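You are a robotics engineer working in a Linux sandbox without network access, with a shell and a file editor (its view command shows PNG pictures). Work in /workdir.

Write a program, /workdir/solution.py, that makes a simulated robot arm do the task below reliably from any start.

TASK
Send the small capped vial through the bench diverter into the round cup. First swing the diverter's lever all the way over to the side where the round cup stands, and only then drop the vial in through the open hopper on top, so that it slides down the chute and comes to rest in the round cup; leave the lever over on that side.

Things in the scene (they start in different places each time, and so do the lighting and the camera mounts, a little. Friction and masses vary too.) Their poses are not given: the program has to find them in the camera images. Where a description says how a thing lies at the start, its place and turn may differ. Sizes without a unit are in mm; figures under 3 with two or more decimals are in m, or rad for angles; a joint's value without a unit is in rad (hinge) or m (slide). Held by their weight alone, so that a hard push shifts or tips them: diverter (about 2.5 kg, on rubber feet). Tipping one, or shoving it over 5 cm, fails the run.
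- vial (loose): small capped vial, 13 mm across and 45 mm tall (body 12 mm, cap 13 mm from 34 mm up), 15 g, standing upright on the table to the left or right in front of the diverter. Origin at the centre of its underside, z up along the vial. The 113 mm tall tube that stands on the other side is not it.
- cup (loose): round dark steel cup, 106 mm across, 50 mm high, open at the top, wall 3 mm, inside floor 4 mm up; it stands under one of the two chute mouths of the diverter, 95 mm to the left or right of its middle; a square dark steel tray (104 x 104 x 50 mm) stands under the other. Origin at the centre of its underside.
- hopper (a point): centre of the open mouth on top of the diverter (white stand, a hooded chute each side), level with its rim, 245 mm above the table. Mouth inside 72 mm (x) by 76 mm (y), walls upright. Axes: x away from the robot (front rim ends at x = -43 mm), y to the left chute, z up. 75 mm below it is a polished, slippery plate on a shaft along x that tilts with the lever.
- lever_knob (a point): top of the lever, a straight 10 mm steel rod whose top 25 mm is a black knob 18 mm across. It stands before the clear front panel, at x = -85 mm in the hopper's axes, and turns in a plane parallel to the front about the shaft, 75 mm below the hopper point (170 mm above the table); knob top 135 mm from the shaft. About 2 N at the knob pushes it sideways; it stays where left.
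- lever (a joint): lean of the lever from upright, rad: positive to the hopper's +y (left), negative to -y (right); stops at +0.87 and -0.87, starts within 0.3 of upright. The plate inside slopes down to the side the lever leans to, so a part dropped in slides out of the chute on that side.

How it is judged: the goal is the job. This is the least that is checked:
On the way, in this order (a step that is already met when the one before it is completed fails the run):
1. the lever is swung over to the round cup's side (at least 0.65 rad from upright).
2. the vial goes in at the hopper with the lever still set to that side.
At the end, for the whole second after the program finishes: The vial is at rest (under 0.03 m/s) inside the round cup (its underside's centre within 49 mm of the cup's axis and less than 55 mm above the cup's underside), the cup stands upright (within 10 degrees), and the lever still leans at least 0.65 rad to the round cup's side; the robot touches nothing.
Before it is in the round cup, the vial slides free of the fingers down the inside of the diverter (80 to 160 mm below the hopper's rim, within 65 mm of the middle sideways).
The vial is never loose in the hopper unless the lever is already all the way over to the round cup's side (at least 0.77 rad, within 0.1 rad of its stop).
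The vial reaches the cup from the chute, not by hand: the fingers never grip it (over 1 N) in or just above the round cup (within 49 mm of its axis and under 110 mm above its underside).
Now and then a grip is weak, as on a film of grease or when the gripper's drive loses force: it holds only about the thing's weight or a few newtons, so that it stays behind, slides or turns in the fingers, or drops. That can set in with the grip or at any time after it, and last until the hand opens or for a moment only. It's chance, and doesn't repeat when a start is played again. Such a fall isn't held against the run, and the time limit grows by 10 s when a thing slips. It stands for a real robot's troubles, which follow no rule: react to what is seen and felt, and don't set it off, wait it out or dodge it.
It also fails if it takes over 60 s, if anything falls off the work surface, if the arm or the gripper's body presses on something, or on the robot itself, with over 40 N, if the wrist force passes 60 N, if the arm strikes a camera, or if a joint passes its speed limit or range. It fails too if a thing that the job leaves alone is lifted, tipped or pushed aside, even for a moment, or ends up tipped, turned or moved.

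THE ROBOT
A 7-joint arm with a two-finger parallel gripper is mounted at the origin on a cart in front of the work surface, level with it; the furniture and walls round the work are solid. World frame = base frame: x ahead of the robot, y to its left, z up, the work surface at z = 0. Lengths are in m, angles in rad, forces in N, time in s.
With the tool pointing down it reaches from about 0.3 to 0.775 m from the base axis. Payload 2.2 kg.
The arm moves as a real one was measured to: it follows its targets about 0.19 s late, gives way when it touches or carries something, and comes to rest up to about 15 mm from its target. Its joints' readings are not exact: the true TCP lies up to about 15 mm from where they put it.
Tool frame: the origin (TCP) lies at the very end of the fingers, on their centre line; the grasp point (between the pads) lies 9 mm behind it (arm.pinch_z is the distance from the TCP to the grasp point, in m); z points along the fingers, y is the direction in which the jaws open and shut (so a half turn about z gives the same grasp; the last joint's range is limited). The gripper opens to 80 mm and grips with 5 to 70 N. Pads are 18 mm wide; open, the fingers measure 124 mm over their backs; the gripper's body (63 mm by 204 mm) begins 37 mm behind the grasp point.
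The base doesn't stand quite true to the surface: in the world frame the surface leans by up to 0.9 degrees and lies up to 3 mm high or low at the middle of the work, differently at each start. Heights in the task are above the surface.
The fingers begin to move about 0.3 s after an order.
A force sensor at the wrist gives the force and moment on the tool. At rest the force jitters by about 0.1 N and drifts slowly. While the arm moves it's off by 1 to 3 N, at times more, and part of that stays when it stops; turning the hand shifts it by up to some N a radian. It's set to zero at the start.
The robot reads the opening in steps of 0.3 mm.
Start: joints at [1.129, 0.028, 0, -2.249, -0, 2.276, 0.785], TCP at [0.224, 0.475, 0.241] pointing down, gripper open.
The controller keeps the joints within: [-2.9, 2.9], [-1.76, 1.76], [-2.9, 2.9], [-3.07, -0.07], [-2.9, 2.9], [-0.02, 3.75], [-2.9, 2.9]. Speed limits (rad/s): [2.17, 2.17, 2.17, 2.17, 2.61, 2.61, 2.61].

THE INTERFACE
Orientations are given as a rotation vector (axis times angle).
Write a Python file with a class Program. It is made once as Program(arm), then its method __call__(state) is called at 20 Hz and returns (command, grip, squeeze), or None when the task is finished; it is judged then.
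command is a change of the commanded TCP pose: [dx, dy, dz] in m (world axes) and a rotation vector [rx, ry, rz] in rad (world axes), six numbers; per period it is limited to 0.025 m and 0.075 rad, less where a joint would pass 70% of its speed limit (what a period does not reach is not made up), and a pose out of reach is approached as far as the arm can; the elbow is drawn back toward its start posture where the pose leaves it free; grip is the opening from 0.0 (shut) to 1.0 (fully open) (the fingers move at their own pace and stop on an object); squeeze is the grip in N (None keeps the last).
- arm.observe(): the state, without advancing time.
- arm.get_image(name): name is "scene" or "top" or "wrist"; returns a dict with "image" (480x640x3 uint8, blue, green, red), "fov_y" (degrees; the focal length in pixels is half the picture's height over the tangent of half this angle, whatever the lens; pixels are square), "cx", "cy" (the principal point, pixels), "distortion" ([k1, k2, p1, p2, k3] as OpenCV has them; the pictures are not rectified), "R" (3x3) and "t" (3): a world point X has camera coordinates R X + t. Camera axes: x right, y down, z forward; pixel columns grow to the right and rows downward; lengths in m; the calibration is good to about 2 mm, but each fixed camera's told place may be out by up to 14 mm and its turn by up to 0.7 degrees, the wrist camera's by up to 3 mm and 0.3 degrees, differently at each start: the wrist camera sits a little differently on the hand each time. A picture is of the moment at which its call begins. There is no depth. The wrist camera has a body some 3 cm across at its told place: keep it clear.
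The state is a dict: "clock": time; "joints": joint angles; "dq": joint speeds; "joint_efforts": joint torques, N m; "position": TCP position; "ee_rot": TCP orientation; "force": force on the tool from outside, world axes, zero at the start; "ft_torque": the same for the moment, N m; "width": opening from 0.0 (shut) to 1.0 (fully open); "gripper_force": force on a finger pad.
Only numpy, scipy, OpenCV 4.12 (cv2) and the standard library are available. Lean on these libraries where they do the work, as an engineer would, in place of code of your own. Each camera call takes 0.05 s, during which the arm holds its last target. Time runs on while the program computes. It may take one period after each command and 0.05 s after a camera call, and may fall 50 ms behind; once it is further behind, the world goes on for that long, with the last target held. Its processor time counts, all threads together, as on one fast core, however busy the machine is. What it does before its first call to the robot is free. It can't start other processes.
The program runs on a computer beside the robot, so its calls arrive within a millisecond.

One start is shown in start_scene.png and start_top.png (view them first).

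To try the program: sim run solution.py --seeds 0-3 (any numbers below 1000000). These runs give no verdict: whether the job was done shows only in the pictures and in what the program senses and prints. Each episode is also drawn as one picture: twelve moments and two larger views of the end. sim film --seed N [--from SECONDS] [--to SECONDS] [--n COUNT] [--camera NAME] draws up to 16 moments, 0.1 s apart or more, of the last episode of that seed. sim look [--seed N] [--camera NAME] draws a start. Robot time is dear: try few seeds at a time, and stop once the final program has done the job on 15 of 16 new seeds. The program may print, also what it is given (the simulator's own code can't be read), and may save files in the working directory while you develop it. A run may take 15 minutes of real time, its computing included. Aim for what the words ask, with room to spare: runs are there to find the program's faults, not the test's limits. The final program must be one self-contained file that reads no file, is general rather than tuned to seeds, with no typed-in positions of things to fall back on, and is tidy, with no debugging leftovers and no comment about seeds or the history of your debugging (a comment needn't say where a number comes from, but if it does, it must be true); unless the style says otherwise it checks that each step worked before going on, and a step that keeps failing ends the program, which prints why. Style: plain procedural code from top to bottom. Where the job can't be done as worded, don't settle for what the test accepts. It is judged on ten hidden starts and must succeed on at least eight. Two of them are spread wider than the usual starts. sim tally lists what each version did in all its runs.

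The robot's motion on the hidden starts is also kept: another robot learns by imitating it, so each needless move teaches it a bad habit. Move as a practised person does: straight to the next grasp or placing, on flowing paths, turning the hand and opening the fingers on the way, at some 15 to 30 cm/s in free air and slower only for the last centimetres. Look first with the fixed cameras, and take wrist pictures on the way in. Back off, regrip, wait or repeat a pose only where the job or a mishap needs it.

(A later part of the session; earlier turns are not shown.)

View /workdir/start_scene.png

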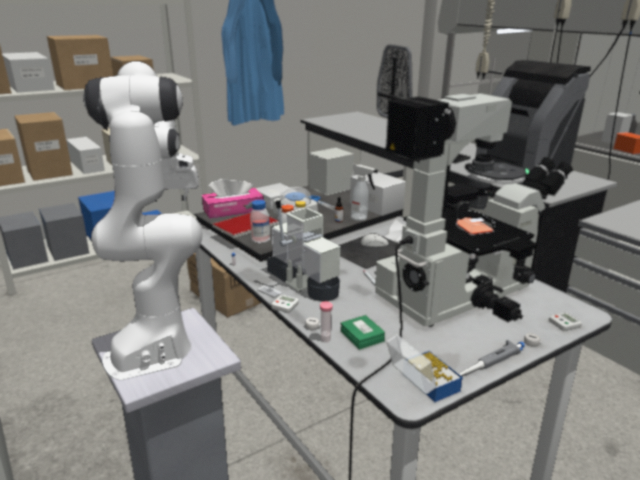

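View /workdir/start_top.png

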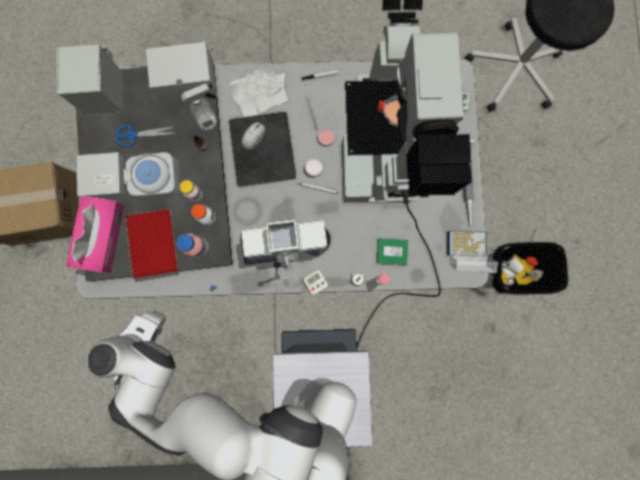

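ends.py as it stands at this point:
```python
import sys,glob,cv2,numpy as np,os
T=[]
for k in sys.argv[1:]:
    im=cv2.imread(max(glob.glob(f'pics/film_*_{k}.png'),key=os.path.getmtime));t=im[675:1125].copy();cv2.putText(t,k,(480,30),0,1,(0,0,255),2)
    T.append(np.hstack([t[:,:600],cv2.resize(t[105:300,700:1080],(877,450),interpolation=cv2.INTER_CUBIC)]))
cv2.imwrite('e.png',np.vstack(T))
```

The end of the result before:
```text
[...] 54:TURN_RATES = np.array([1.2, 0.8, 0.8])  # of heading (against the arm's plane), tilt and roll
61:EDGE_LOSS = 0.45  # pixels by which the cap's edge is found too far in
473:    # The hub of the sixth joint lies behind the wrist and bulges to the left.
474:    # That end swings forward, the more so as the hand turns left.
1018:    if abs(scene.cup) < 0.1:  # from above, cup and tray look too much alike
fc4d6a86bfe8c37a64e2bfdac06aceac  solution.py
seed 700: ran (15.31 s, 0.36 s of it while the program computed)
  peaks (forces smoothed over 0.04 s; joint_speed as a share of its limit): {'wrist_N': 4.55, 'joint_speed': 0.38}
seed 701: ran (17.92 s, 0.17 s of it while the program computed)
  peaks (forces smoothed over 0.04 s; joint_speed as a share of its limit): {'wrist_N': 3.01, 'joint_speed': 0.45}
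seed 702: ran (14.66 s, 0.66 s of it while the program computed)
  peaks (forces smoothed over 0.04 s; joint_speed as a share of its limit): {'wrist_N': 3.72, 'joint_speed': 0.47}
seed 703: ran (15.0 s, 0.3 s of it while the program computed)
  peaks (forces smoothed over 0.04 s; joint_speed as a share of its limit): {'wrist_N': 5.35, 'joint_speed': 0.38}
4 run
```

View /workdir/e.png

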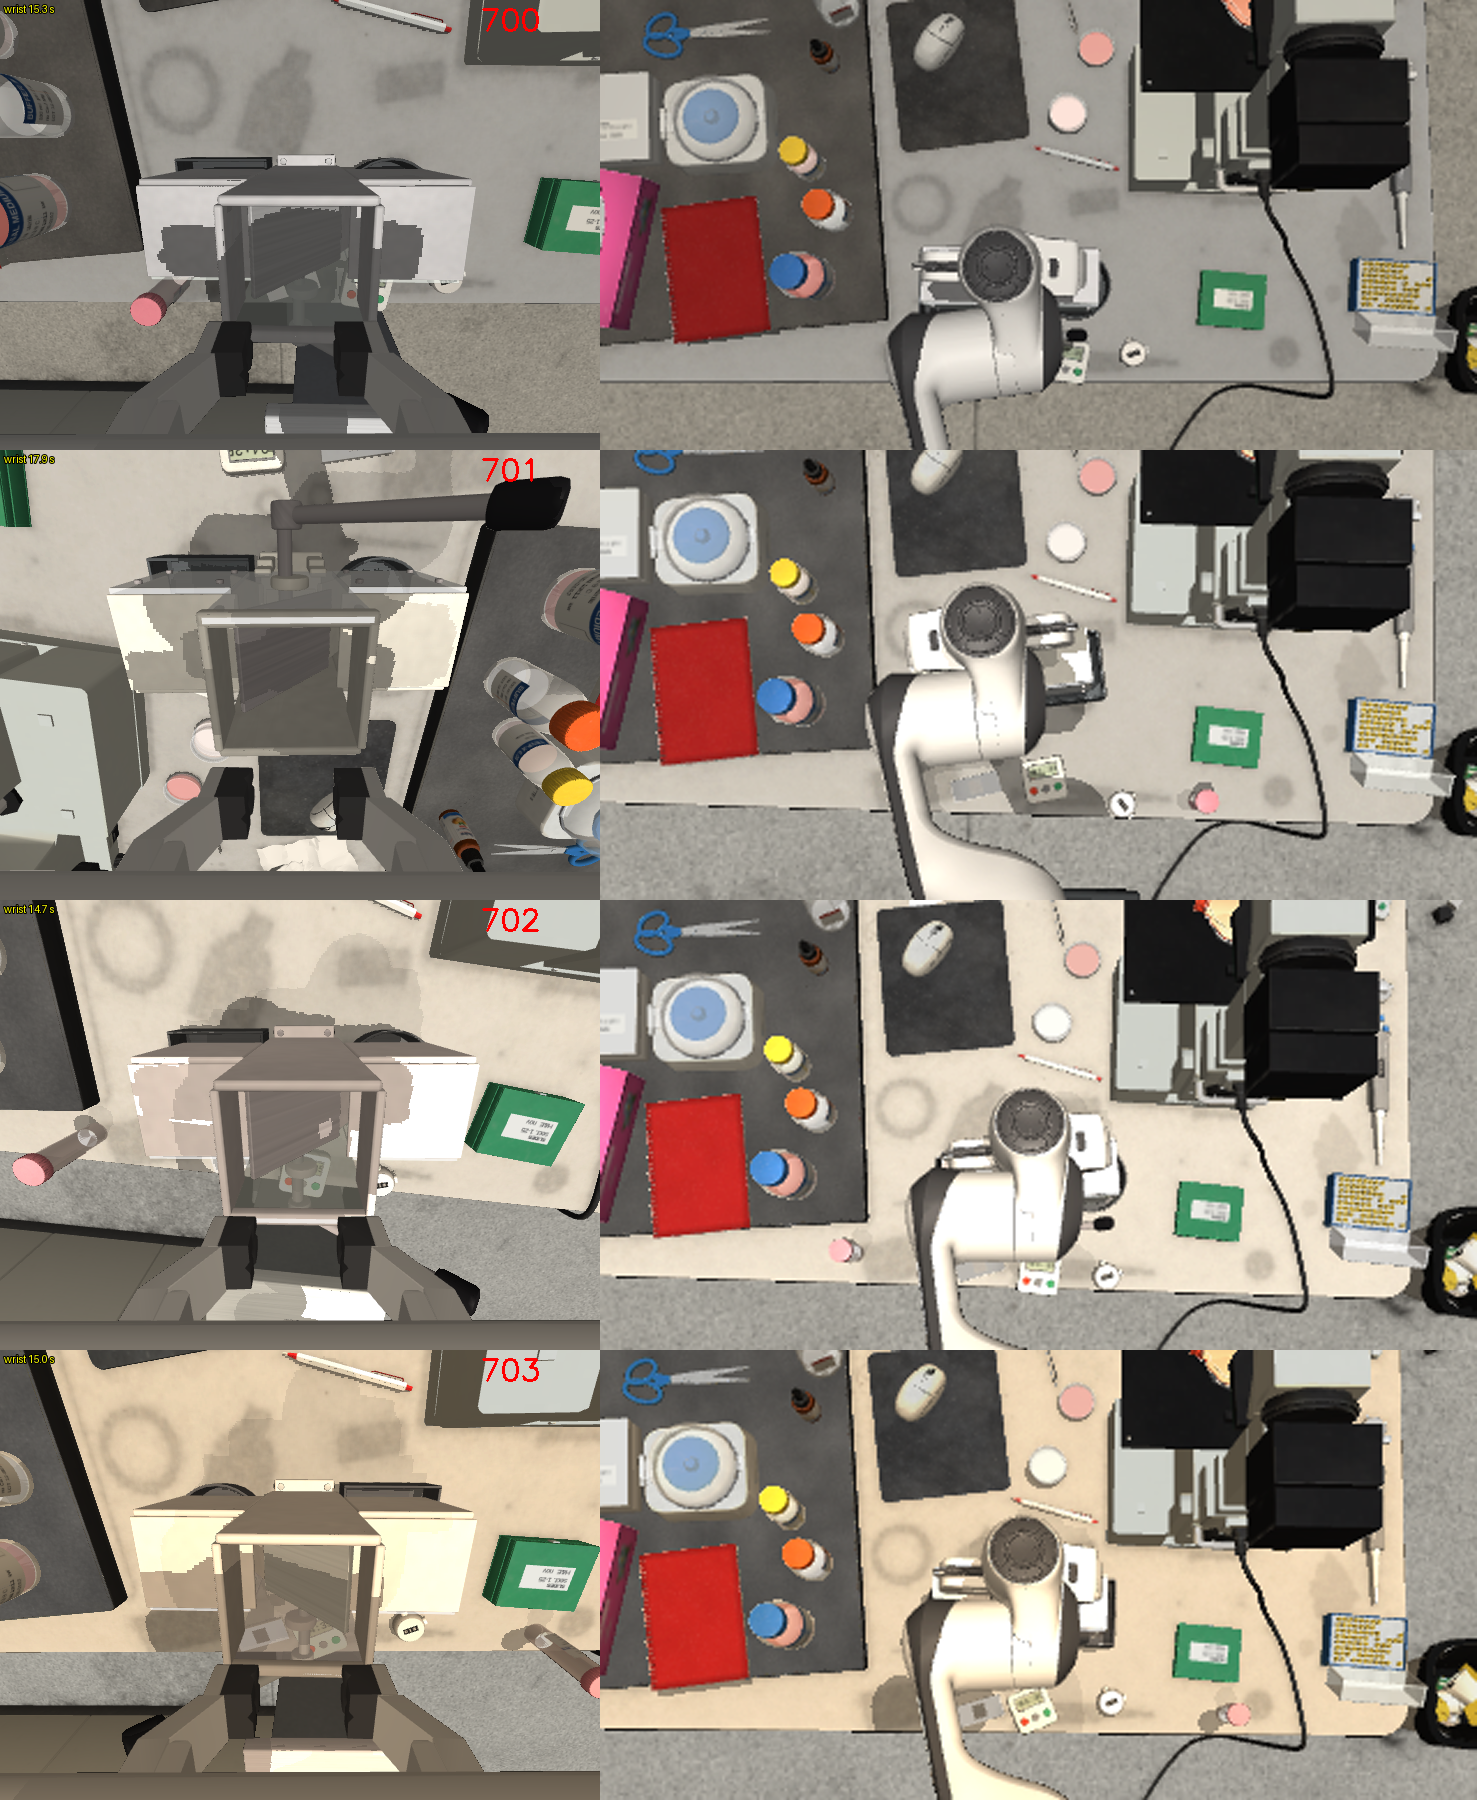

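```bash
cd /workdir && sim run solution.py --seeds 704-707 | grep -v drawn; python3 ends.py 704 705 706 707
```

View /workdir/e.png

```text
seed 704: ran (15.43 s, 0.23 s of it while the program computed)
  peaks (forces smoothed over 0.04 s; joint_speed as a share of its limit): {'wrist_N': 6.15, 'joint_speed': 0.35}
seed 705: ran (14.48 s, 0.28 s of it while the program computed)
  peaks (forces smoothed over 0.04 s; joint_speed as a share of its limit): {'wrist_N': 3.96, 'joint_speed': 0.37}
seed 706: ran (15.88 s, 0.28 s of it while the program computed)
  peaks (forces smoothed over 0.04 s; joint_speed as a share of its limit): {'wrist_N': 4.44, 'joint_speed': 0.36}
seed 707: ran (13.98 s, 0.48 s of it while the program computed)
  peaks (forces smoothed over 0.04 s; joint_speed as a share of its limit): {'wrist_N': 3.6, 'joint_speed': 0.4}
4 run
```

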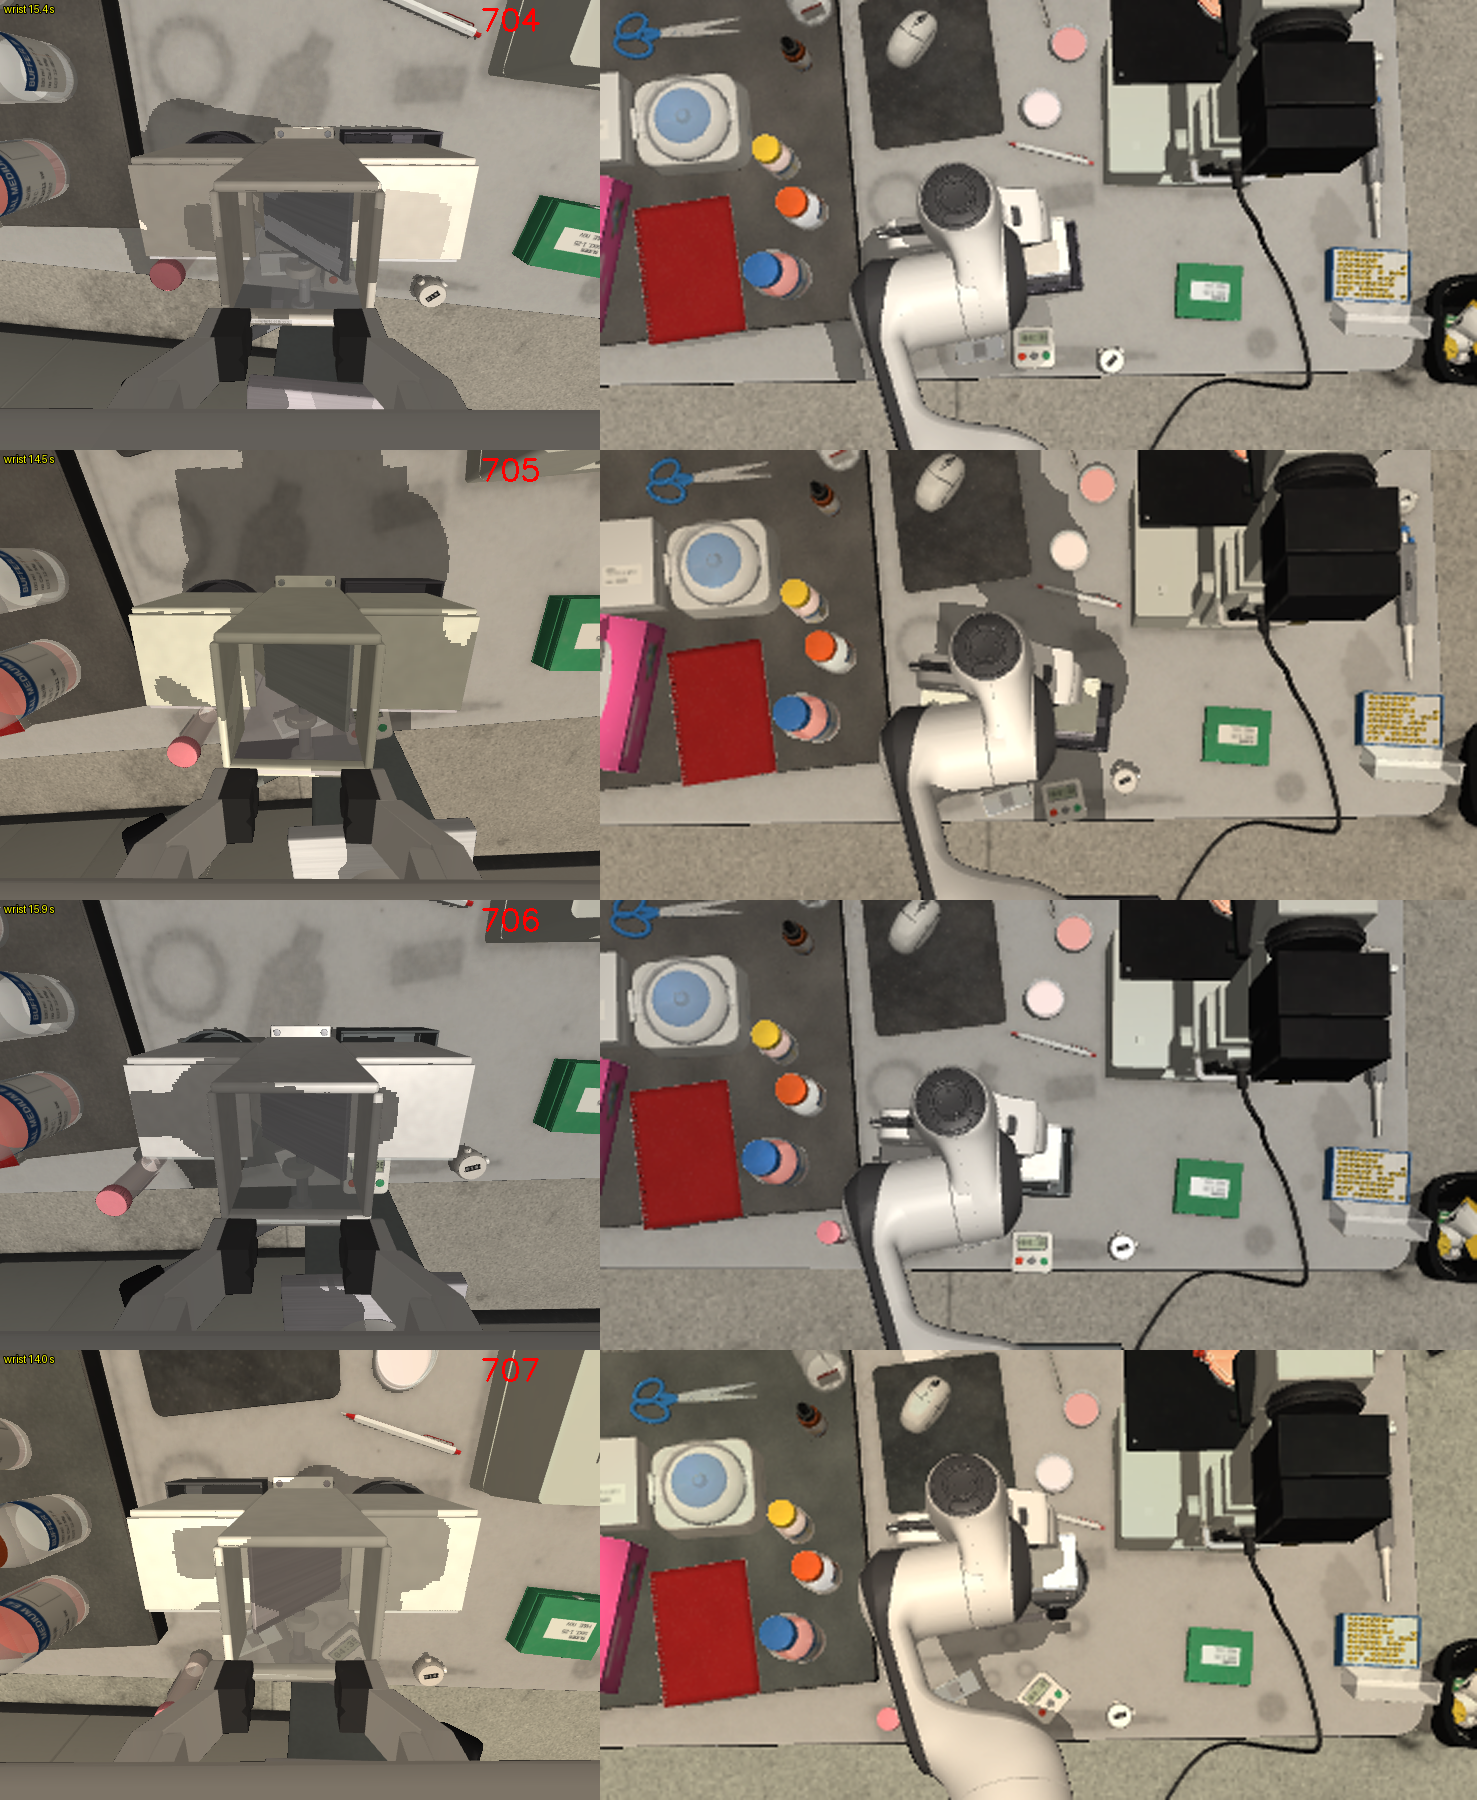

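```bash
cd /workdir && sim run solution.py --seeds 708-711 | grep -v drawn; python3 ends.py 708 709 710 711
```

View /workdir/e.png

```text
seed 708: ran (14.51 s, 0.16 s of it while the program computed)
  peaks (forces smoothed over 0.04 s; joint_speed as a share of its limit): {'wrist_N': 4.44, 'joint_speed': 0.41}
seed 709: ran (14.85 s, 0.1 s of it while the program computed)
  peaks (forces smoothed over 0.04 s; joint_speed as a share of its limit): {'wrist_N': 3.18, 'joint_speed': 0.34}
seed 710: ran (14.47 s, 0.17 s of it while the program computed)
  peaks (forces smoothed over 0.04 s; joint_speed as a share of its limit): {'wrist_N': 5.0, 'joint_speed': 0.4}
seed 711: ran (14.54 s, 0.09 s of it while the program computed)
  peaks (forces smoothed over 0.04 s; joint_speed as a share of its limit): {'wrist_N': 5.84, 'joint_speed': 0.45}
4 run
```

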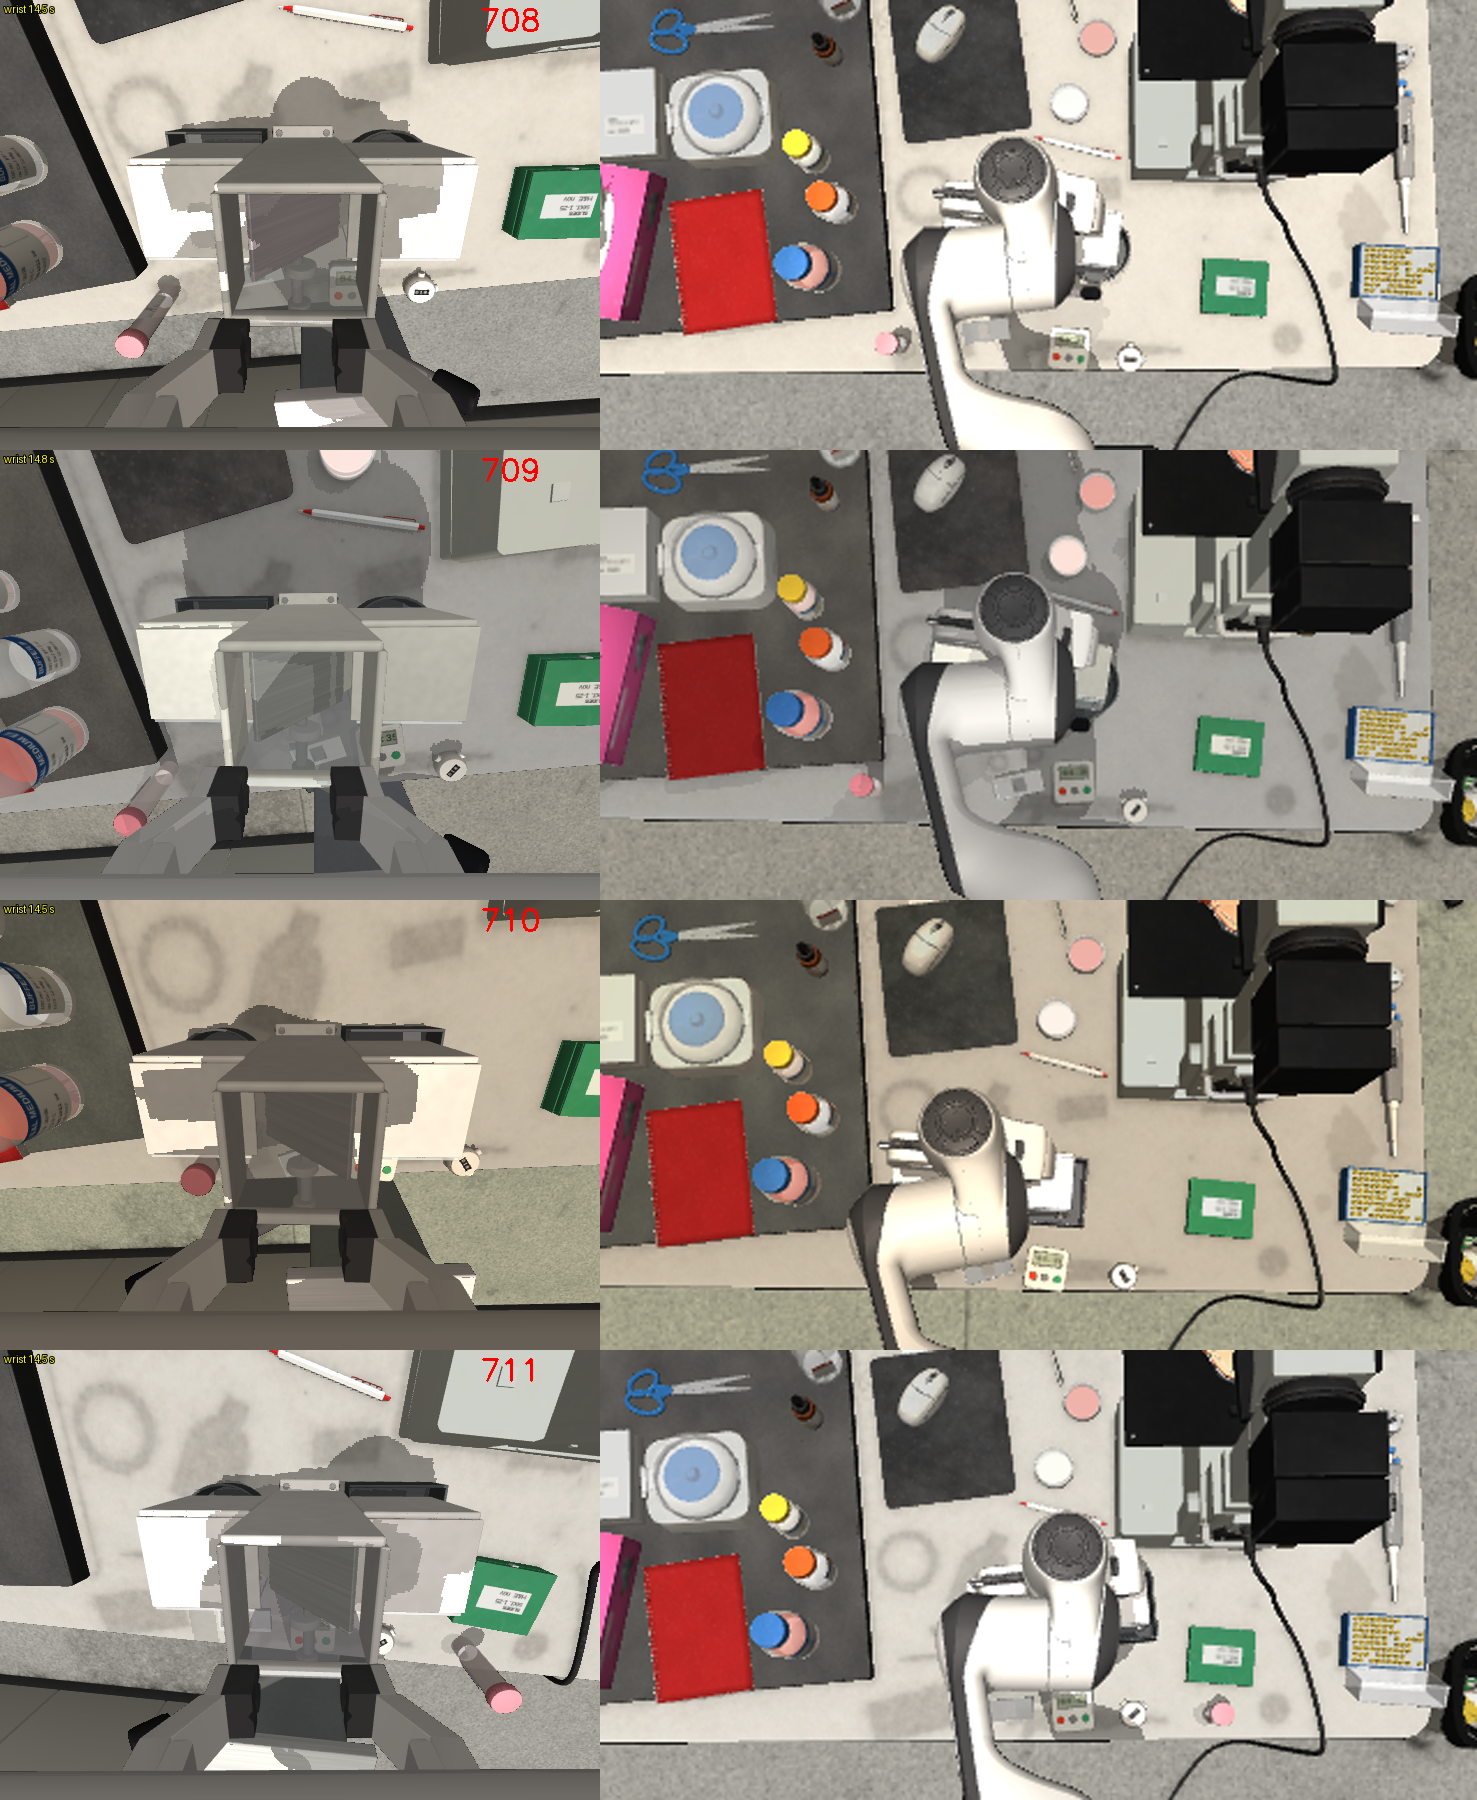

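```bash
cd /workdir && sim run solution.py --seeds 712-715 | grep -v drawn; python3 ends.py 712 713 714 715; sim tally; md5sum solution.py
```

View /workdir/e.png

```text
seed 712: ran (14.11 s, 0.36 s of it while the program computed)
  peaks (forces smoothed over 0.04 s; joint_speed as a share of its limit): {'wrist_N': 5.09, 'joint_speed': 0.45}
seed 713: ran (14.79 s, 0.24 s of it while the program computed)
  peaks (forces smoothed over 0.04 s; joint_speed as a share of its limit): {'wrist_N': 4.96, 'joint_speed': 0.36}
seed 714: ran (16.44 s, 0.29 s of it while the program computed)
  peaks (forces smoothed over 0.04 s; joint_speed as a share of its limit): {'wrist_N': 7.28, 'joint_speed': 0.52}
seed 715: ran (18.41 s, 0.26 s of it while the program computed)
  peaks (forces smoothed over 0.04 s; joint_speed as a share of its limit): {'wrist_N': 6.44, 'joint_speed': 0.65}
4 run
versions 1-13: 26 runs
version 14, dev.py: 1 runs, on seeds 23; peak wrist force 4 N, highest fall 127 mm, largest shift of a thing to be left alone 0 mm
version 15, dev.py: 1 runs, on seeds 100; peak wrist force 6 N, highest fall 119 mm, largest shift of a thing to be left alone 0 mm
version 16, dev.py: 1 runs, on seeds 24; peak wrist force 5 N, highest fall 152 mm, largest shift of a thing to be left alone 0 mm
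version 17, dev.py: 2 runs, on seeds 24-25; peak wrist force 12 N, highest fall 194 mm, largest shift of a thing to be left alone 0 mm
version 18, solution.py: 4 runs, on seeds 300-303; peak wrist force 7 N, highest fall 120 mm, largest shift of a thing to be left alone 0 mm
version 19, dev.py: 2 runs, on seeds 212,303; peak wrist force 7 N, highest fall 92 mm, largest shift of a thing to be left alone 0 mm
version 20, solution.py: 5 runs, on seeds 303,400-403; peak wrist force 5 N, highest fall 109 mm, largest shift of a thing to be left alone 0 mm
version 21, solution.py: 5 runs, on seeds 402,500-503; peak wrist force 21 N, highest fall 109 mm, largest shift of a thing to be left alone 0 mm
version 22, dev.py: 1 runs, on seeds 503; peak wrist force 20 N, highest fall 0 mm, largest shift of a thing to be left alone 0 mm
version 23, solution.py: 14 runs, on seeds 500,503,600-611; peak wrist force 8 N, highest fall 124 mm, largest shift of a thing to be left alone 0 mm
version 24, dev.py: 1 runs, on seeds 219; peak wrist force 8 N, highest fall 130 mm, largest shift of a thing to be left alone 0 mm
version 25, solution.py as it stands: 16 runs, on seeds 700-715; peak wrist force 7 N, highest fall 153 mm, largest shift of a thing to be left alone 0 mm
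fc4d6a86bfe8c37a64e2bfdac06aceac  solution.py
```

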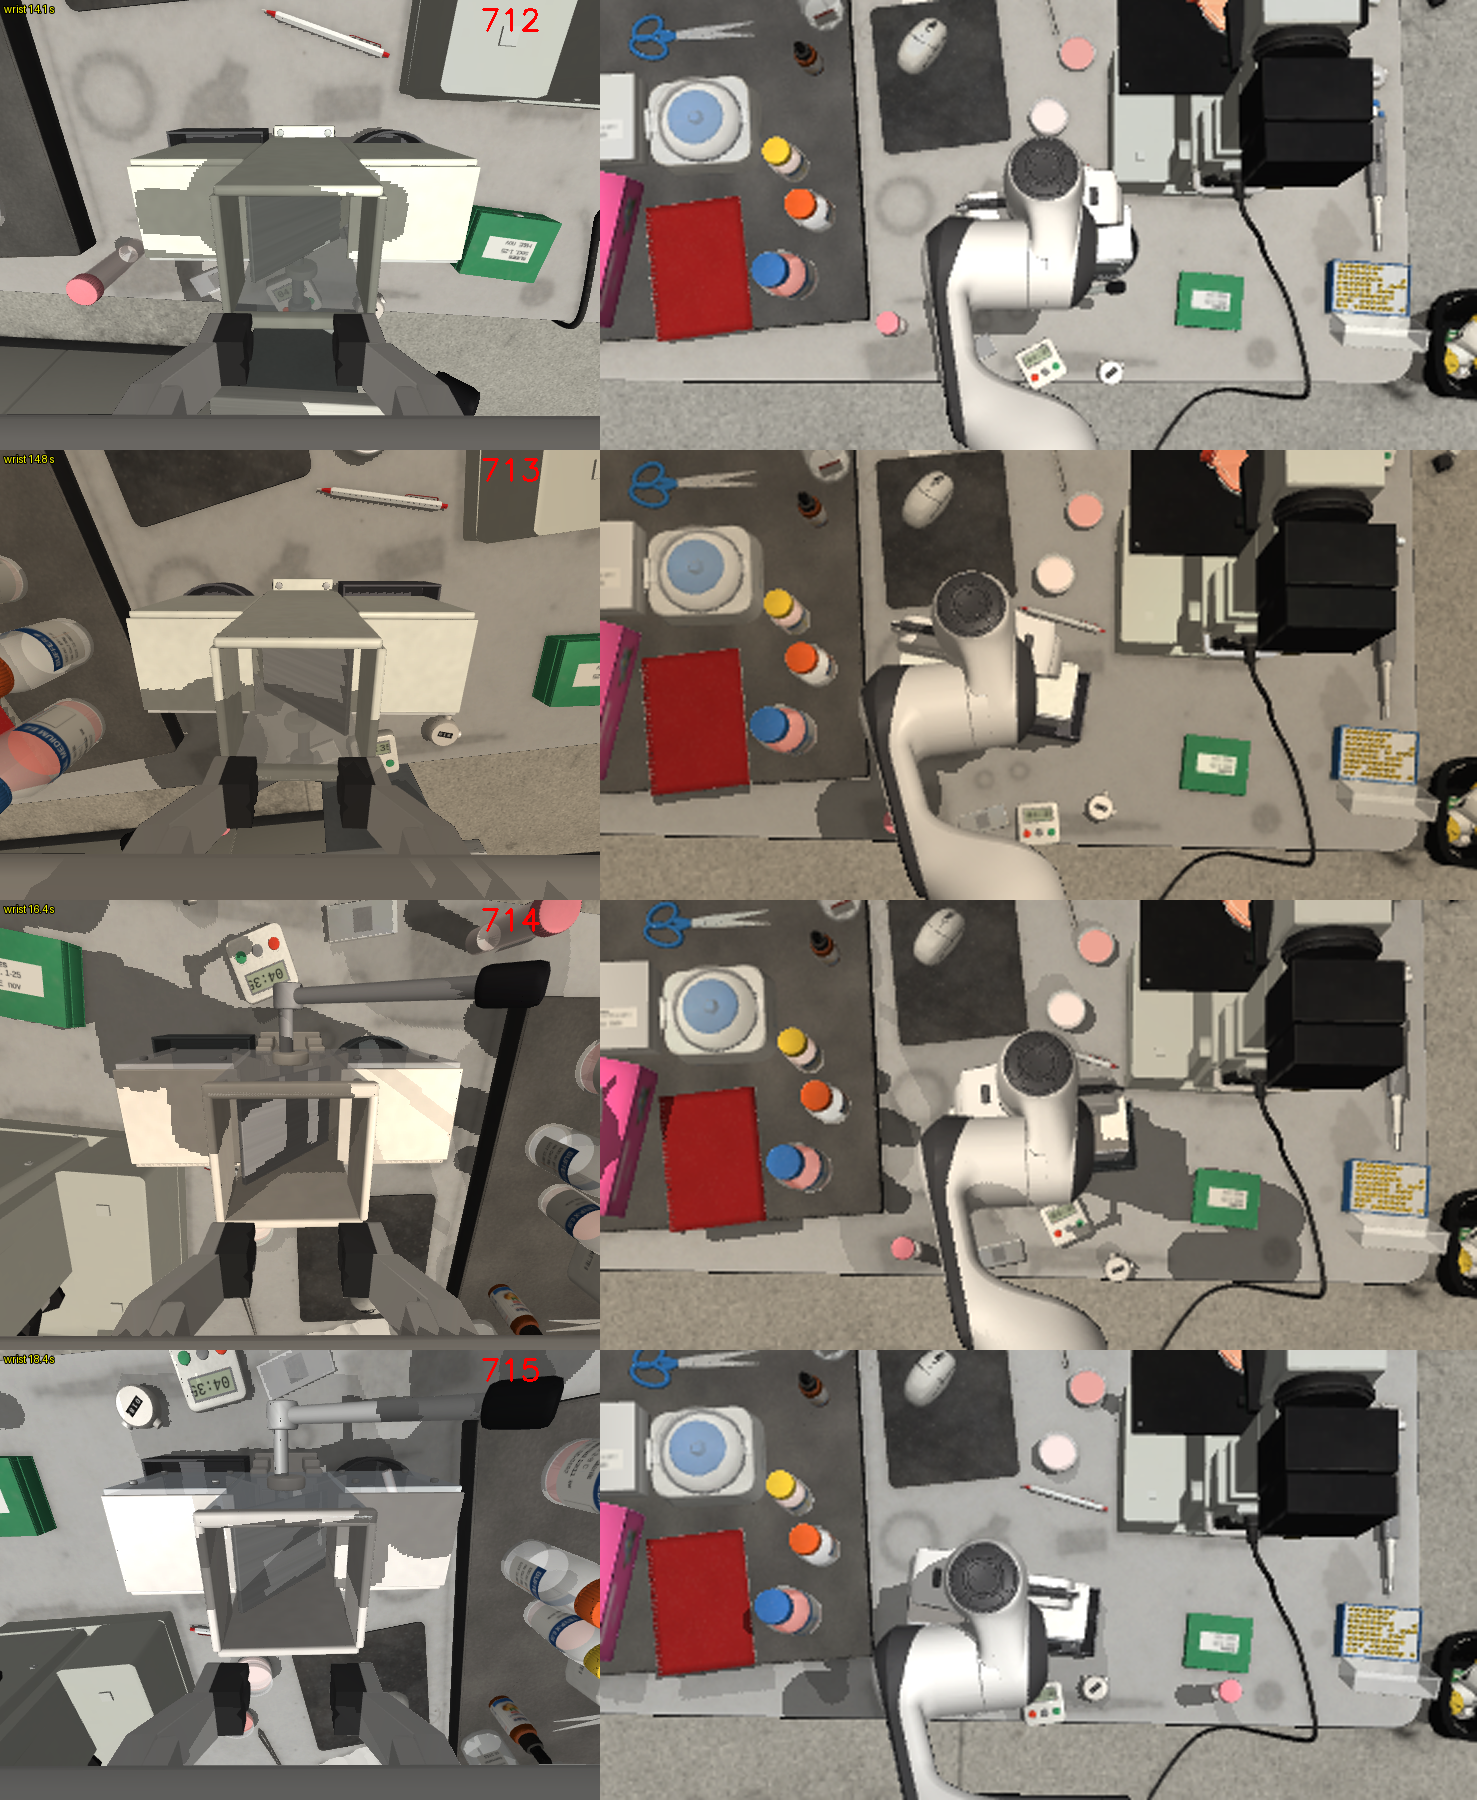

